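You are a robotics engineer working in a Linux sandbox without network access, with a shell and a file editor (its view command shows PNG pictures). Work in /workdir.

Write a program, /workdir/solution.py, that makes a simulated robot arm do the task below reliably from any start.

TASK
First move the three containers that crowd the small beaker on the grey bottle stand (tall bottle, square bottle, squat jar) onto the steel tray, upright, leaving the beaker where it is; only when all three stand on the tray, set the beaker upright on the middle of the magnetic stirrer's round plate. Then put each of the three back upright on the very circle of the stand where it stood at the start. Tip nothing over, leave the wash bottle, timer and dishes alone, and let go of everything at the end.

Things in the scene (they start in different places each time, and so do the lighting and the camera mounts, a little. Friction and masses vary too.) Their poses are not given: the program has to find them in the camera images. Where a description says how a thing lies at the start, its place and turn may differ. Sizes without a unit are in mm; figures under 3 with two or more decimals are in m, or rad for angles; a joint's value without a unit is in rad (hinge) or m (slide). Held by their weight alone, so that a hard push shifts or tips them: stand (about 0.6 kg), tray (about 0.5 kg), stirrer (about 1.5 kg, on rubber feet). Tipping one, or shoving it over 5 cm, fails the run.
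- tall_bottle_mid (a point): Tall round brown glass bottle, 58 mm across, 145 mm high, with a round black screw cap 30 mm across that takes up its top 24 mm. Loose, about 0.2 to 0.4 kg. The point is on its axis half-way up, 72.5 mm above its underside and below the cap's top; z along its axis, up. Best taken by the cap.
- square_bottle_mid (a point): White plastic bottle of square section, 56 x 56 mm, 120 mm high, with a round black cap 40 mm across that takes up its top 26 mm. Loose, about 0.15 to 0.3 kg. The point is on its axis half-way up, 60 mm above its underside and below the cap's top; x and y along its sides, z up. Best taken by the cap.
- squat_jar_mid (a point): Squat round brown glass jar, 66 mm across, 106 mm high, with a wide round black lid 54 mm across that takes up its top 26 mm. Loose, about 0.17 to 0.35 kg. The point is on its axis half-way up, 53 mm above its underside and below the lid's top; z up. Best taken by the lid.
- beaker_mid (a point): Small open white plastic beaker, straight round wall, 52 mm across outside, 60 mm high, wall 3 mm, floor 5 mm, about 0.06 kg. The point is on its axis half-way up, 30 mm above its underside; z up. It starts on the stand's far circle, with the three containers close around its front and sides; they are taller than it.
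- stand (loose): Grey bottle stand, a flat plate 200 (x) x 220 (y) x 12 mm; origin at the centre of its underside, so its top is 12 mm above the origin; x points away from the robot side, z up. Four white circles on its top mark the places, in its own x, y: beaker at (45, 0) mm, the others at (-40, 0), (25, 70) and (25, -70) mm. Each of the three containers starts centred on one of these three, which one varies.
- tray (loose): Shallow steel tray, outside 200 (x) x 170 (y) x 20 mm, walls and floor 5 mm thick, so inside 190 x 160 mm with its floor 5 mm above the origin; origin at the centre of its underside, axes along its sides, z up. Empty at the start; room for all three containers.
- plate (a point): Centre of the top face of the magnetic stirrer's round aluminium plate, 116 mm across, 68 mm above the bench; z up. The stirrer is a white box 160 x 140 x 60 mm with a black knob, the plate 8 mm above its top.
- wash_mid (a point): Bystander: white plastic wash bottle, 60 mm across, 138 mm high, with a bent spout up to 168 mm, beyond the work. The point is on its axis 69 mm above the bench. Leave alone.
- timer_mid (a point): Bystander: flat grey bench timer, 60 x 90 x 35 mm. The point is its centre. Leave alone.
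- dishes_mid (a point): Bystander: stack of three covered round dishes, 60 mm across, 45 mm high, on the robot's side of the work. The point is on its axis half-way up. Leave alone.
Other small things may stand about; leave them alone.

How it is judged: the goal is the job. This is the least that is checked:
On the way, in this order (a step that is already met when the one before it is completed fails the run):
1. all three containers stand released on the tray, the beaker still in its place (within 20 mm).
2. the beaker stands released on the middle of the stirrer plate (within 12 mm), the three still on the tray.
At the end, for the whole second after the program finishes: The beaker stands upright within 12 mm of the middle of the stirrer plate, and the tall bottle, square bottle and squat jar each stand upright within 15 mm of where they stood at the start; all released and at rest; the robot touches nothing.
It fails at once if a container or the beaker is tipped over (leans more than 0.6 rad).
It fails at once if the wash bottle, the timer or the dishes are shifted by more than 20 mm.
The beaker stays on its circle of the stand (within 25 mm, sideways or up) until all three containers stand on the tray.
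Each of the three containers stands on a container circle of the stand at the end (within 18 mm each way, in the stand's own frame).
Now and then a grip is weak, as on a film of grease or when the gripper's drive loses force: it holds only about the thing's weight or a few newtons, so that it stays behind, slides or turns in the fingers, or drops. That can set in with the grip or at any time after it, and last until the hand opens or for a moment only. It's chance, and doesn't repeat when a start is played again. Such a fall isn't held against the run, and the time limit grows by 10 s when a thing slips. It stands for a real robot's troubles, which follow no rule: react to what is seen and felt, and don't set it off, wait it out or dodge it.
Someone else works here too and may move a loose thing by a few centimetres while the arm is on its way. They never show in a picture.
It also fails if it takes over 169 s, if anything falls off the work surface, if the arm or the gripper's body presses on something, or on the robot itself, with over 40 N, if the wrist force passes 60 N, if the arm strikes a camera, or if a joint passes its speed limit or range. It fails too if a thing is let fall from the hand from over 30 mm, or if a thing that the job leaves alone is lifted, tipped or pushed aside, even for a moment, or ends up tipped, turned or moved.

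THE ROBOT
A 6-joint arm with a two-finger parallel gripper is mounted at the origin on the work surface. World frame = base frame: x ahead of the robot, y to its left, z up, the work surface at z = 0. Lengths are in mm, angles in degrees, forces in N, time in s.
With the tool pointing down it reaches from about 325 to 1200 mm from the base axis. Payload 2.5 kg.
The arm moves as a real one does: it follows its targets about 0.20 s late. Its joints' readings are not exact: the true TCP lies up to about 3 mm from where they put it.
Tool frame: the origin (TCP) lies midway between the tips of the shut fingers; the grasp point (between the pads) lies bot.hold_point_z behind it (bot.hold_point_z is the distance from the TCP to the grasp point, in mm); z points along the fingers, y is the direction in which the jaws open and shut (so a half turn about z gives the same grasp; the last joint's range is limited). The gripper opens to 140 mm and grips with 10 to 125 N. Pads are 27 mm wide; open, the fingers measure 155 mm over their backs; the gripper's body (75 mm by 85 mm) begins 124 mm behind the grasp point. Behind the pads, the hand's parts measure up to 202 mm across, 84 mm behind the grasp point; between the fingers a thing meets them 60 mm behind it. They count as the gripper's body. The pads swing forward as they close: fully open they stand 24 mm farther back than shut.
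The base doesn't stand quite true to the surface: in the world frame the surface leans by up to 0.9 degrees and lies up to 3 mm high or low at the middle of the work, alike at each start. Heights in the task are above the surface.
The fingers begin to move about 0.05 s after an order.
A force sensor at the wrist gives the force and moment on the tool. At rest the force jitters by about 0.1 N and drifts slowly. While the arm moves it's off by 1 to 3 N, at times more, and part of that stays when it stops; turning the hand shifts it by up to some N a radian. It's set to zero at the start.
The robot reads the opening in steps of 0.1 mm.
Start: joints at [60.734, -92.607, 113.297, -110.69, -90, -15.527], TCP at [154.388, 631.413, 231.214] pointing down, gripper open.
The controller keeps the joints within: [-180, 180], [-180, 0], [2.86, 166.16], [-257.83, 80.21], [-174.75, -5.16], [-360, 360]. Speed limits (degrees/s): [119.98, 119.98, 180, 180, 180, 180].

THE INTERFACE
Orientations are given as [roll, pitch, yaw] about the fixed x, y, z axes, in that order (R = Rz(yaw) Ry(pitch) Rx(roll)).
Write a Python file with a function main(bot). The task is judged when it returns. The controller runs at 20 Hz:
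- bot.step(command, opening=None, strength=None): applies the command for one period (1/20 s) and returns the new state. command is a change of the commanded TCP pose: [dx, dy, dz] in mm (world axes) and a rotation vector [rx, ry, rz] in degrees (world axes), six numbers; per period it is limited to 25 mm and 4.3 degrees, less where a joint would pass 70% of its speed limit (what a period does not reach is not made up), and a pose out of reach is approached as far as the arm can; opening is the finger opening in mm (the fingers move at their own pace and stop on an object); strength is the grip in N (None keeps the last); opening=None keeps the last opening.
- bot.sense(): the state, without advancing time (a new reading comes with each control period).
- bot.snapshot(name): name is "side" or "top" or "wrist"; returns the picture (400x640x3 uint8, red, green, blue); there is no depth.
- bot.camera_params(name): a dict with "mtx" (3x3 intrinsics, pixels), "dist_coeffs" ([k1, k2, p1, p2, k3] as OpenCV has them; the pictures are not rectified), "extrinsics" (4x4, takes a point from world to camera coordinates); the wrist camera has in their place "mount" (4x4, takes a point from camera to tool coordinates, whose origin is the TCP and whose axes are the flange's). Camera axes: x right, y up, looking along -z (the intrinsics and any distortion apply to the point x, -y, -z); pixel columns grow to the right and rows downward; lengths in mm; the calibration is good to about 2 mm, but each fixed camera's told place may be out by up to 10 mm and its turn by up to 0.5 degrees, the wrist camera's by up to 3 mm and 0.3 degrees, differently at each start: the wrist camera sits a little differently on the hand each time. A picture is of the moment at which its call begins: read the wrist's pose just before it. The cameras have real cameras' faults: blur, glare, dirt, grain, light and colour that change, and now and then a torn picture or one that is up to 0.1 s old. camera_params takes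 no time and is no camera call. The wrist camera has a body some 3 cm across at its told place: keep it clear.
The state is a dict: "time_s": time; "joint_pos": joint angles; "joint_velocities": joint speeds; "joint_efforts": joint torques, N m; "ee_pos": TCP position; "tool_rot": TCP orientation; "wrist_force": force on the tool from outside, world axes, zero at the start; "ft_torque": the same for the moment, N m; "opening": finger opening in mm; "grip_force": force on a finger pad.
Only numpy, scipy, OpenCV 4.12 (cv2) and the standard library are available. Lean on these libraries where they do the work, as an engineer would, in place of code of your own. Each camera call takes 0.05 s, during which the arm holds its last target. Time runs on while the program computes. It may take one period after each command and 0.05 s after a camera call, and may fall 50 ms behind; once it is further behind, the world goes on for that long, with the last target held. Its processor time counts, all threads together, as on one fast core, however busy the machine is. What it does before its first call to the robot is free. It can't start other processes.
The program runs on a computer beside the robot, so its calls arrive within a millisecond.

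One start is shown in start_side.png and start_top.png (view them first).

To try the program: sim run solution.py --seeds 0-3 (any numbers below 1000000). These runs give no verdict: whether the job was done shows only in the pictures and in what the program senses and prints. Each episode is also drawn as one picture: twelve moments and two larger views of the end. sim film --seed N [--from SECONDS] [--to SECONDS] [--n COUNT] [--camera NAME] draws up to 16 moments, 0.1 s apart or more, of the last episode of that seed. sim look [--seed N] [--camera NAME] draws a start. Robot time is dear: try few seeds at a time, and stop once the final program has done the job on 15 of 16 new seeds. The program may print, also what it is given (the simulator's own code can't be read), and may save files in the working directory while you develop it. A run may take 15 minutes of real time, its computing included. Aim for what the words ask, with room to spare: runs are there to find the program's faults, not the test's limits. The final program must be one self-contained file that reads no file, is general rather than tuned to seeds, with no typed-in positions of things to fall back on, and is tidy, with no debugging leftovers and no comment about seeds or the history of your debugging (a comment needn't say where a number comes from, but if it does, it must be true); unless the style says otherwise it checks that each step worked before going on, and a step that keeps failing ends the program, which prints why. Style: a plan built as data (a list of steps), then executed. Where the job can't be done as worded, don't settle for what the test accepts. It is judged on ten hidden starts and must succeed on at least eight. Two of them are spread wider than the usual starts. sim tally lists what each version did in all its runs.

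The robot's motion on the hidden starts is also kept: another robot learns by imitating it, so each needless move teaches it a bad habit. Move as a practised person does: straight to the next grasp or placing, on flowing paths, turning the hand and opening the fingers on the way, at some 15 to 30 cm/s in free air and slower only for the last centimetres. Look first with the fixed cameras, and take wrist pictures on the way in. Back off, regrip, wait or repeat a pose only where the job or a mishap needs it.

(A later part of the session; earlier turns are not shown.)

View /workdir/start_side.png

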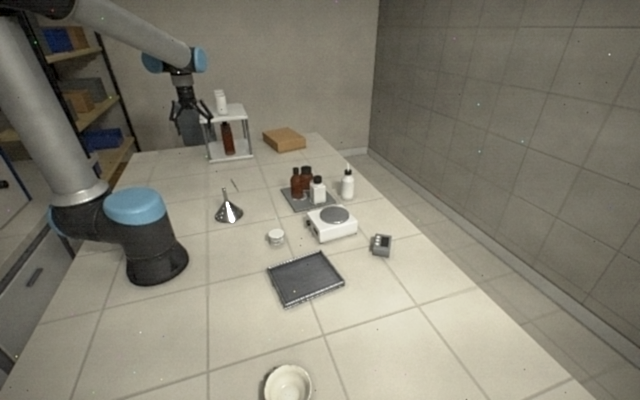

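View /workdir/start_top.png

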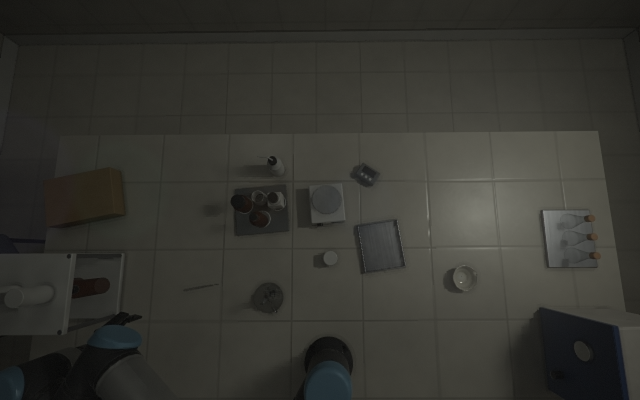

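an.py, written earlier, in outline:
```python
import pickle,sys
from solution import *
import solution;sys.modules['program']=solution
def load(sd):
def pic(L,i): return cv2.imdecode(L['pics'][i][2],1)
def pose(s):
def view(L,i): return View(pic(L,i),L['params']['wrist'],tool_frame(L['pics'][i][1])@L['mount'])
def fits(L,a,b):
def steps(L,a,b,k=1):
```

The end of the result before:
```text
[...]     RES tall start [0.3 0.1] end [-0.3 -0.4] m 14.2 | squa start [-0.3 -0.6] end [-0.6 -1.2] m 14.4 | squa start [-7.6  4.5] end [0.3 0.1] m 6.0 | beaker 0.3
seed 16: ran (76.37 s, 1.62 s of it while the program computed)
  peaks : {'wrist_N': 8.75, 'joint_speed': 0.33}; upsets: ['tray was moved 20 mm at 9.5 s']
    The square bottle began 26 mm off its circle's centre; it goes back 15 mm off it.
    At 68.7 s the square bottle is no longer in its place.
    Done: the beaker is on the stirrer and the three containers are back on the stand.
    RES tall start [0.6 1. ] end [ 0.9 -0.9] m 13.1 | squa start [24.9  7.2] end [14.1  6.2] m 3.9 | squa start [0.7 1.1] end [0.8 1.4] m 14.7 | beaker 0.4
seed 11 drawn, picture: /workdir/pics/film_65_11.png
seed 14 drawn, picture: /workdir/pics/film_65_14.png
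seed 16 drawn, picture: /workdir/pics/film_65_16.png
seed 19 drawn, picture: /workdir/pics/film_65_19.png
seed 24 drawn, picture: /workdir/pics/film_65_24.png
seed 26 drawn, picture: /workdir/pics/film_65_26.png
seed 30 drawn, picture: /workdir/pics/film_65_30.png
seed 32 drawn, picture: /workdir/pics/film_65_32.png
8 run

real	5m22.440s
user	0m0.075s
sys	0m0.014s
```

```bash
cd /workdir; cat >> an.py <<'E'
def plot(sds,f='m.png'):
    rows=[]
    for sd in sds:
        L=load(sd);S=[x[3] for x in L['steps']];t=np.array([s['time_s'] for s in S]);P=np.array([pose(s) for s in S]);F=np.array([s['wrist_force'] for s in S])
        v=np.r_[0,np.linalg.norm(np.diff(P[:,:3],axis=0),axis=1)/np.diff(t)]
        I=np.full((400,2000,3),255,'u1');pl=lambda x,y,c:cv2.polylines(I,[np.c_[x,y].astype('i4')],False,c,1,cv2.LINE_AA)
        for y in (0,100,200,300):pl([0,1400],[380-y]*2,(220,220,220))
        X=t*18;pl(X,380-v,(255,0,0));pl(X,380-P[:,2],(0,130,0));pl(X,380-np.linalg.norm(F[:,:2],axis=1)*10,(0,0,255));pl(X,60-P[:,3]*.6,(200,0,200));pl(X,380-np.array([s['opening'] for s in S]),(0,0,0))
        pl(1700-P[:,1]*.5,380-P[:,2]*1.2,(0,0,0));cv2.putText(I,str(sd),(5,20),0,.6,(0,0,0));rows.append(I)
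    cv2.imwrite(f,np.vstack(rows))
E
python3 - <<'E'
from an import *
L=load(16);print([(round(t,1),n) for t,n,a in L['ev']][-16:]);fits(L,56,69.5)
plot([16,32,30,19])
E
```

View /workdir/m.png

```text
[(48.9, 'release'), (49.3, 'pick'), (54.0, 'place'), (57.6, 'land'), (58.2, 'halt'), (58.2, 'release'), (58.6, 'pick'), (63.2, 'place'), (67.8, 'land'), (68.4, 'halt'), (68.4, 'release'), (68.8, 'pick'), (71.7, 'place'), (72.8, 'land'), (73.3, 'halt'), (73.3, 'release')]
151 56.17 [500.5   1.9 243.    3.5] | stand [466.5 258.1  -5.1] q0.67 v0.83 29 | squat [426.9 261.7] q0.85 v1.00 11
152 56.38 [500.7  51.7 242.9   2.5] | stand None q0.00 v0.00 59 | squat [426.8 262.9] q0.74 v1.00 8
153 56.58 [501.  108.6 238.3   1.5] | stand None q0.00 v0.00 97 | squat [426.7 258.5] q0.75 v0.70 15
154 56.77 [501.  153.6 218.8   0.7] | stand [466.5 258.6  -5.5] q0.62 v0.64 35 | squat [426.7 260.3] q0.78 v0.40 11
155 56.98 [500.4 179.7 187.8   0.2] | stand [466.7 258.4  -5.1] q0.66 v0.58 27 | squat None q0.00 v0.00 0
156 57.17 [499.8 188.7 157.7   0. ] | stand [466.6 258.4  -4.9] q0.63 v0.57 32 | squat None q0.00 v0.00 0
157 57.38 [499.7 190.4 137.6   0. ] | stand [466.2 259.   -5.8] q0.62 v0.55 35 | squat None q0.00 v0.00 3
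158 58.42 [499.1 190.9 108.6   0. ] | squar [499.2 191.6] q0.81 v1.00 4
159 58.52 [499.1 190.9 108.7   0. ] | squar [499.2 191.6] q0.79 v1.00 7
160 60.88 [ 473.1 -188.8  200.1   -0. ] | tray [ 463.5 -387.9    6.3] q0.66 v0.67 16 | tall  [ 454.9 -425.9] q0.80 v0.56 36
161 61.08 [ 469.5 -236.9  200.1    0. ] | tray [ 462.8 -381.     6.1] q0.72 v0.56 11 | tall  [ 455.8 -421.7] q0.76 v1.00 32
162 61.27 [ 465.9 -288.   200.2    0. ] | tray [ 463.1 -384.1    5.7] q0.62 v0.70 8 | tall  [ 455.3 -425.5] q0.64 v1.00 19
163 61.48 [ 462.2 -339.4  200.2    0. ] | tray [ 463.1 -380.9    5.7] q0.63 v0.75 16 | tall  [ 455.3 -425.5] q0.56 v0.93 19
164 61.67 [ 458.8 -384.9  200.1   -0. ] | tray [ 463.4 -381.2    5.9] q0.69 v0.73 8 | tall  [ 455.2 -425. ] q0.61 v0.85 19
165 61.88 [ 456.5 -413.7  196.9   -0. ] | tray [ 463.7 -385.5    6.2] q0.80 v0.77 12 | tall  [ 455.7 -423.9] q0.75 v1.00 35
166 62.08 [ 455.6 -423.3  183.    -0. ] | tray [ 463.7 -385.1    6.2] q0.87 v0.84 11 | tall  [ 455.7 -423.9] q0.79 v1.00 31
167 62.27 [ 455.6 -424.1  165.7   -0. ] | tray [ 463.7 -385.     6.2] q0.87 v0.82 12 | tall  [ 455.6 -424. ] q0.81 v1.00 35
168 63.17 [ 455.8 -424.1  129.3    0. ]
169 63.62 [ 455.4 -423.3  141.1   -0. ]
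170 64.03 [ 457.6 -394.8  203.2   -0. ]
171 64.42 [ 463.4 -304.3  263.1   -0. ]
172 64.83 [ 469.1 -200.1  273.9   -0. ]
173 65.22 [474.9 -96.4 274.   -0. ]
174 65.62 [480.8   7.2 273.9   0. ]
175 65.97 [485.8  97.3 274.1  -0. ] | stand None q0.00 v0.00 83 | squar [499.5 193. ] q0.62 v1.00 7 | squat [427.2 263.3] q0.74 v0.99 15
176 66.17 [488.5 146.6 274.1   0. ] | stand None q0.00 v0.00 67 | squar [499.3 187.5] q0.74 v0.77 7 | squat [426.9 263.4] q0.70 v0.71 8
177 66.38 [491.4 197.8 274.1   0. ] | stand None q0.00 v0.00 80 | squar None q0.00 v0.00 4 | squat [426.1 260.7] q0.66 v0.43 11
178 66.58 [494.4 249.  272.1   0. ] | stand None q0.00 v0.00 59 | squar [500. 194.] q0.68 v0.91 8 | squat None q0.00 v0.00 4
179 66.78 [496.8 292.3 257.8   0. ] | stand None q0.00 v0.00 84 | squar [500.1 193.2] q0.74 v1.00 11 | squat None q0.00 v0.00 4
180 66.97 [497.8 317.  229.1   0. ] | stand None q0.00 v0.00 31 | squar [502.6 203.5] q0.78 v1.00 8 | squat None q0.00 v0.00 0
181 67.17 [498.  324.7 197.    0. ] | stand [466.6 258.3  -5. ] q0.58 v0.43 31 | squar [499.6 192. ] q0.78 v1.00 7 | squat None q0.00 v0.00 0
182 67.38 [497.7 325.9 173.5   0. ] | stand [469.  258.7  -3.4] q0.62 v0.45 39 | squar [501.4 196.2] q0.78 v1.00 8 | squat None q0.00 v0.00 0
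183 67.58 [497.7 326.1 161.6   0. ] | stand [466.8 258.5  -4.8] q0.60 v0.42 51 | squar [499.3 191.7] q0.78 v1.00 11 | squat None q0.00 v0.00 4
184 68.62 [497.7 326.7 135.6   0. ] | tall  [498.  327.6] q0.81 v0.87 11
185 68.72 [497.7 326.7 135.7   0. ] | tall  [498.  327.6] q0.83 v0.92 16
186 68.92 [497.6 326.7 136.    0. ] | stand [466.8 258.7  -4.7] q0.63 v0.41 28 | tall  [497.9 327.5] q0.82 v0.96 12 | squar [499.1 191.8] q0.77 v1.00 27 | squat [426.8 262.7] q0.92 v0.29 12
187 69.12 [497.5 326.6 142.7  -0. ] | stand [466.6 258.7  -4.8] q0.62 v0.42 23 | tall  [498.  327.3] q0.80 v0.97 18 | squar [499.3 192. ] q0.74 v1.00 25 | squat [426.8 262.6] q0.89 v0.29 16
188 69.33 [497.6 326.1 161.5  -0. ] | stand [466.8 258.5  -4.8] q0.62 v0.43 16 | tall  [498.  327.2] q0.81 v1.00 12 | squar [499.4 191.9] q0.77 v1.00 15 | squat [427.2 262.4] q0.90 v0.35 8
```

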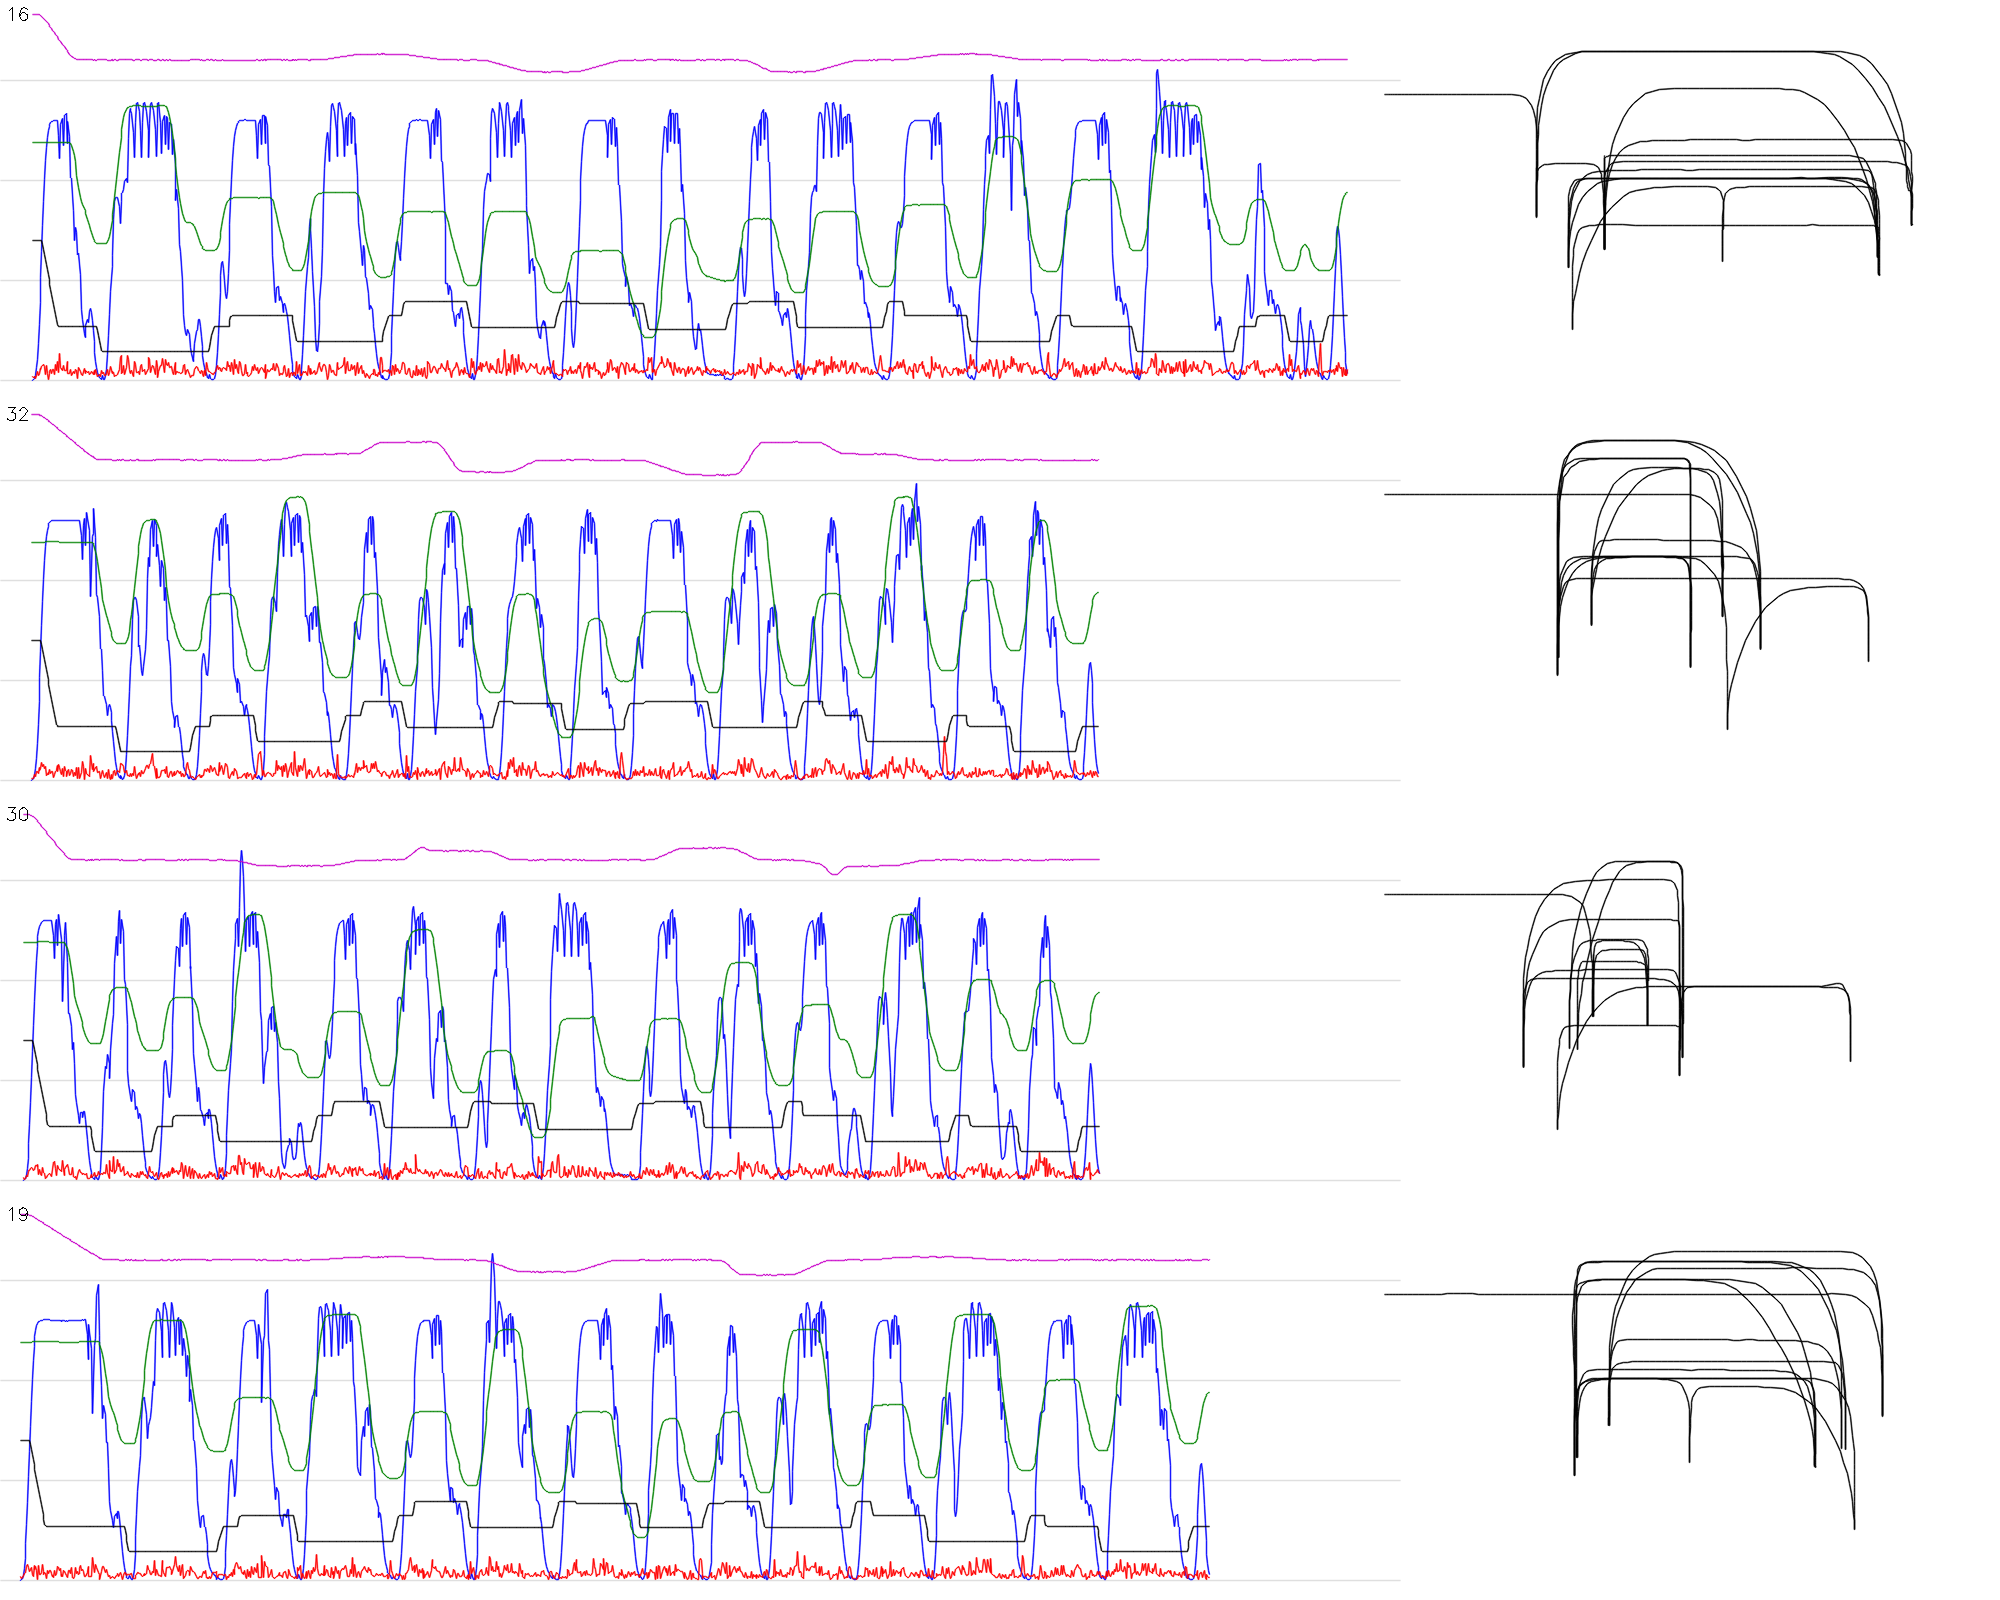

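```bash
cd /workdir; cat > t8.py <<'E'
from an import *
np.set_printoptions(precision=2)
for sd in (19,24,26,30,32,11,14,16):
    L=load(sd);ev=L['ev'];T=np.array([x[3]['time_s'] for x in L['steps']]);o=[]
    lands=[t for t,n,a in ev if n=='land'];rel=[t for t,n,a in ev if n=='release'];pl=[t for t,n,a in ev if n=='place']
    for a,b,c in zip(lands,rel,pl):
        h=[x for x in L['hand'] if L['pics'][x[0]][1]['time_s']<=a][-1];z=pose(L['steps'][np.searchsorted(T,b)][3])[2]+h[2][2]
        o.append('%s %.2fs z%.1f sl%.1f'%(h[1][:6],b-a,z,h[2][3]))
    q={}
    for i,n,f,t in L['fits']:
        if np.abs(L['pics'][i][1]['joint_velocities']).max()<12:q.setdefault(n,[]).append(f[1])
    print(sd,'faint %.3f'%view(L,30).faint,*o,sep=' | ');print('    ',{n[:6]:np.percentile([y for y in x if y]or[0],(10,50)).round(2).tolist()+[sum(y==0 for y in x),len(x)] for n,x in q.items()})
L=load(16);sheet(L,[153,157,178,183],k=2,crop=(100,0,560,330),cols=2)
E
python3 t8.py
```

View /workdir/m.png

```text
19 | faint 0.035 | tall b 0.60s z4.5 sl0.0 | square 0.55s z4.7 sl0.0 | squat  0.55s z4.9 sl0.0 | beaker 0.55s z67.9 sl0.0 | squat  0.45s z12.4 sl0.0 | square 0.45s z12.4 sl0.0 | tall b 0.40s z12.7 sl0.0
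     {'stand': [0.8, 0.85, 0, 14], 'tall b': [0.68, 0.81, 2, 23], 'square': [0.8, 0.88, 6, 21], 'squat ': [0.75, 0.81, 2, 21], 'beaker': [0.81, 0.92, 3, 15], 'tray': [0.83, 0.87, 0, 16], 'wash b': [0.63, 0.68, 0, 5], 'stirre': [0.84, 0.85, 0, 3]}
24 | faint 0.035 | tall b 0.40s z5.9 sl0.0 | square 0.40s z5.7 sl0.0 | squat  0.40s z5.7 sl0.0 | beaker 0.45s z68.5 sl0.0 | squat  0.65s z11.3 sl0.0 | square 0.60s z11.4 sl0.0 | tall b 0.65s z11.1 sl0.0
     {'stand': [0.67, 0.75, 0, 21], 'tall b': [0.73, 0.79, 4, 21], 'square': [0.77, 0.84, 0, 20], 'squat ': [0.74, 0.86, 8, 20], 'beaker': [0.7, 0.77, 0, 15], 'wash b': [0.52, 0.52, 8, 9], 'tray': [0.7, 0.8, 0, 28], 'stirre': [0.65, 0.67, 1, 7]}
26 | faint 0.035 | tall b 0.50s z5.1 sl0.0 | square 0.50s z5.1 sl0.0 | squat  0.55s z4.8 sl0.0 | beaker 0.50s z68.1 sl0.0 | squat  0.45s z12.3 sl0.0 | square 0.50s z12.1 sl0.0 | tall b 0.50s z12.0 sl0.0
     {'stand': [0.57, 0.64, 3, 24], 'tall b': [0.74, 0.82, 6, 22], 'square': [0.79, 0.86, 0, 20], 'squat ': [0.77, 0.81, 0, 23], 'beaker': [0.67, 0.8, 0, 18], 'tray': [0.79, 0.81, 0, 18], 'stirre': [0.8, 0.82, 0, 4], 'wash b': [0.68, 0.69, 0, 4]}
30 | faint 0.035 | tall b 0.50s z5.0 sl0.0 | square 0.50s z5.0 sl0.0 | squat  0.55s z4.8 sl0.0 | beaker 1.35s z69.0 sl5.2 | squat  0.45s z12.4 sl0.0 | square 0.50s z12.1 sl0.0 | tall b 0.50s z12.1 sl0.0
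     {'stand': [0.6, 0.66, 4, 20], 'tall b': [0.79, 0.83, 9, 26], 'square': [0.85, 0.89, 7, 24], 'squat ': [0.8, 0.86, 2, 24], 'beaker': [0.8, 0.84, 0, 13], 'tray': [0.74, 0.83, 0, 25], 'wash b': [0.65, 0.68, 2, 10], 'stirre': [0.81, 0.82, 0, 3]}
32 | faint 0.035 | tall b 0.50s z5.0 sl0.0 | square 0.50s z5.0 sl0.0 | squat  0.45s z5.3 sl0.0 | beaker 0.45s z68.7 sl0.0 | squat  0.50s z12.1 sl0.0 | square 0.50s z12.0 sl0.0 | tall b 0.50s z12.0 sl0.0
     {'stand': [0.76, 0.78, 0, 13], 'tall b': [0.78, 0.85, 2, 17], 'square': [0.8, 0.84, 0, 18], 'squat ': [0.82, 0.84, 0, 17], 'beaker': [0.69, 0.76, 0, 8], 'tray': [0.79, 0.82, 0, 14], 'wash b': [0.6, 0.69, 0, 8], 'stirre': [0.83, 0.85, 0, 4]}
11 | faint 0.035 | tall b 0.45s z5.4 sl0.0 | square 0.45s z5.3 sl0.0 | squat  0.45s z5.3 sl0.0 | beaker 1.35s z69.7 sl5.9 | squat  0.50s z11.9 sl0.0 | square 0.55s z11.8 sl0.0 | tall b 0.55s z11.6 sl0.0
     {'stand': [0.74, 0.78, 0, 21], 'tall b': [0.64, 0.76, 7, 25], 'square': [0.74, 0.83, 3, 24], 'squat ': [0.7, 0.79, 0, 23], 'beaker': [0.65, 0.75, 0, 15], 'tray': [0.76, 0.82, 0, 22], 'stirre': [0.81, 0.83, 0, 4]}
14 | faint 0.035 | tall b 0.55s z4.6 sl0.0 | square 0.55s z4.8 sl0.0 | squat  0.60s z4.5 sl0.0 | beaker 1.35s z69.4 sl5.6 | squat  0.45s z12.5 sl0.0 | square 0.45s z12.4 sl0.0 | tall b 0.40s z12.6 sl0.0
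     {'stand': [0.59, 0.71, 0, 12], 'tall b': [0.79, 0.81, 5, 17], 'square': [0.74, 0.81, 0, 16], 'squat ': [0.77, 0.85, 5, 15], 'beaker': [0.76, 0.86, 0, 9], 'tray': [0.78, 0.8, 0, 14], 'stirre': [0.76, 0.76, 0, 3]}
16 | faint 0.035 | tall b 0.40s z5.7 sl0.0 | square 0.40s z5.7 sl0.0 | squat  0.45s z5.6 sl0.0 | beaker 1.35s z69.0 sl5.2 | squat  0.60s z11.5 sl0.0 | square 0.60s z11.5 sl0.0 | tall b 0.60s z11.4 sl0.0 | square 0.50s z12.0 sl0.0
     {'stand': [0.59, 0.61, 3, 24], 'tall b': [0.75, 0.8, 5, 32], 'square': [0.73, 0.81, 0, 28], 'squat ': [0.75, 0.86, 14, 29], 'beaker': [0.77, 0.83, 0, 11], 'tray': [0.74, 0.85, 0, 19], 'stirre': [0.8, 0.82, 0, 4]}
```

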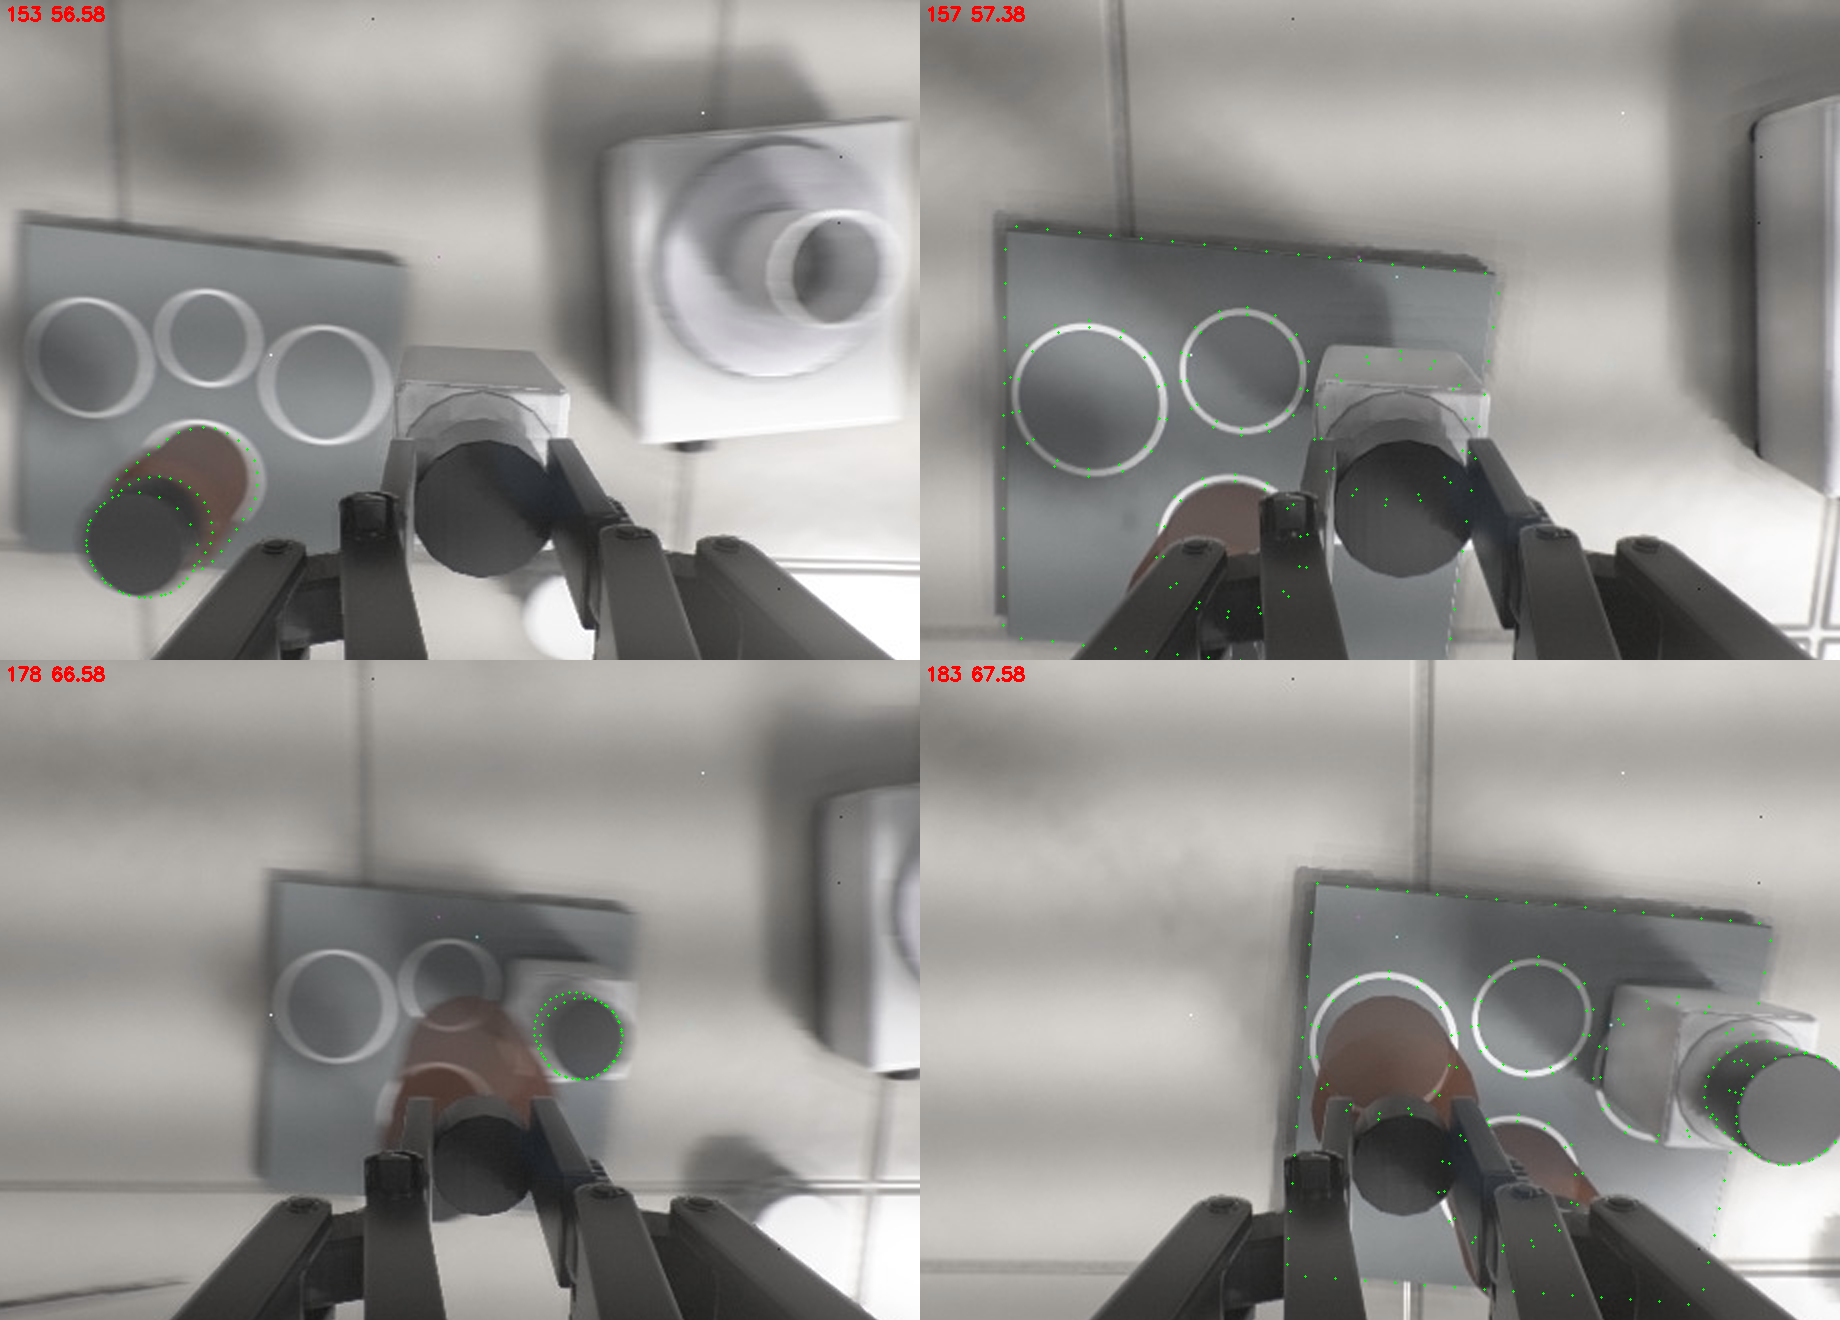

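```bash
cd /workdir; cat > t9.py <<'E'
from an import *
np.set_printoptions(precision=2)
Ls={s:load(s) for s in (19,24,26,30,32,11,14,16)}
def cov(L,i):
    s=L['pics'][i][1];f=tool_frame(s);return [p@f[:3,:3].T+f[:3,3] for p in hand_solids(s['opening'])]
R=lambda *p:rings(*p)
V=dict(cur=SHADED_SHAPES['beaker'],signed=SHAPES['beaker'],
 a=[Part(R((25.8,60)),FAINT,32),Part(R((22.7,60)),FAINT,32),Part(R((25.3,0),(25.8,60)),FAINT,24)],
 b=[Part(R((25.8,60)),FAINT,32),Part(R((22.7,60)),FAINTLY_DARK,32),Part(R((25.3,0),(25.8,60)),FAINT,24)],
 c=[Part(R((25.8,60)),(1.3,0,0),40),Part(R((22.7,60)),(1.3,0,0),40),Part(R((25.3,0),(25.8,60)),(1.3,0,0),24)])
res={k:[] for k in V}
for sd,L in Ls.items():
    for i,n,o,p,f in L['hand']:
        if n!='beaker':continue
        v=view(L,i);v.hide(cov(L,i));p=pose(L['pics'][i][1]);P=np.r_[placed(o[:3],p),0]
        for k,sh in V.items():
            v.shapes={'beaker':sh};g=v.find_height('beaker',P);h=v.refine(sh,P,(2,));g2=v.find_height('beaker',P+7*UP);h2=v.refine(sh,P+7*UP,(2,))
            res[k].append((P[2]-g.pose[2],g.quality,g.quality-h.quality,g2.quality-h2.quality))
for k,r in res.items():
    r=np.array(r);print(k,'false',(abs(r[:,0])>2).sum(),len(r),'q',np.percentile(r[:,1],(0,10,50)),'gain false max',r[:,2].max().round(2),'gain true',np.percentile(r[:,3],(10,50)))
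def circ(w,n):return [Part(rings((radius + side, 12), at=centre), look, n) for centre, radius in [(BEAKER_CIRCLE, 28)] + [(c, 35) for c in CIRCLES] for side, look in ((-1.7,(w,0,1)), (1.7,(-w,0,1)))]
V=dict(cur=SHAPES['stand'],u=[Part(slab(199,219,0,11),(1.6,0,0),48)]+circ(1.6,14),u1=[Part(slab(199,219,0,11),(1,0,0),48)]+circ(1,16),s=[Part(slab(199,219,0,11),(1.6,0,1),40)]+circ(1.6,16))
res={k:[] for k in V}
for sd,L in Ls.items():
    H={h[0]:h for h in L['hand']};S=L['poses']['stand'];last={}
    for i,n,f,t in L['fits']:
        if n in GRIPS and f[0] is not None:last[n]=f[0]
        if n!='stand' or i%2:continue
        s=L['pics'][i][1];v=view(L,i);c=cov(L,i)+[solid(m,ff[0]) for j,m,ff,_ in L['fits'] if j==i and m in GRIPS and ff[0] is not None]
        if i in H:c.append(solid(H[i][1],np.r_[placed(H[i][2][:3],pose(s)),0]))
        v.hide(c)
        for k,sh in V.items():
            v.shapes={'stand':sh};g=v.find('stand',S,5,stride=1.5);w=v.find('stand',S+(20,-15,0,0),48,stride=3);b=v.find('stand',S+(0,22,0,0),5,stride=1.5)
            if g.visible>.25:res[k].append((np.abs(s['joint_velocities']).max(),g.quality,apart(g.pose,S),apart(w.pose,g.pose)>3,b.quality))
for k,r in res.items():
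    r=np.array(r);sl=r[:,0]<12;print(k,'slow q',np.percentile(r[sl,1],(0,10,50)),'err',np.percentile(r[sl,2],(50,90,100)),'fast q',np.percentile(r[~sl,1],(10,50)),'widemiss',r[sl,3].mean().round(2),r[~sl,3].mean().round(2),'false',np.percentile(r[:,4],(50,90,100)))
E
python3 t9.py
```

```text
cur false 11 87 q [0.53 0.67 0.76] gain false max 0.01 gain true [-0.  0.]
signed false 0 87 q [0.29 0.37 0.55] gain false max 0.0 gain true [-0.  0.]
a false 0 87 q [0.6  0.7  0.78] gain false max 0.0 gain true [-0.  0.]
b false 0 87 q [0.55 0.66 0.73] gain false max 0.0 gain true [-0.  0.]
c false 0 87 q [0.51 0.6  0.7 ] gain false max 0.0 gain true [-0.  0.]
cur slow q [0.42 0.59 0.7 ] err [0.42 1.21 4.92] fast q [0.37 0.54] widemiss 0.03 0.1 false [0.21 0.29 0.52]
u slow q [0.73 0.83 0.88] err [0.57 1.23 1.57] fast q [0.5  0.69] widemiss 0.0 0.12 false [0.24 0.34 0.63]
u1 slow q [0.65 0.74 0.81] err [0.58 1.27 1.56] fast q [0.39 0.58] widemiss 0.0 0.11 false [0.2  0.28 0.54]
s slow q [0.62 0.69 0.8 ] err [0.46 1.17 2.01] fast q [0.43 0.63] widemiss 0.0 0.06 false [0.22 0.31 0.62]
```

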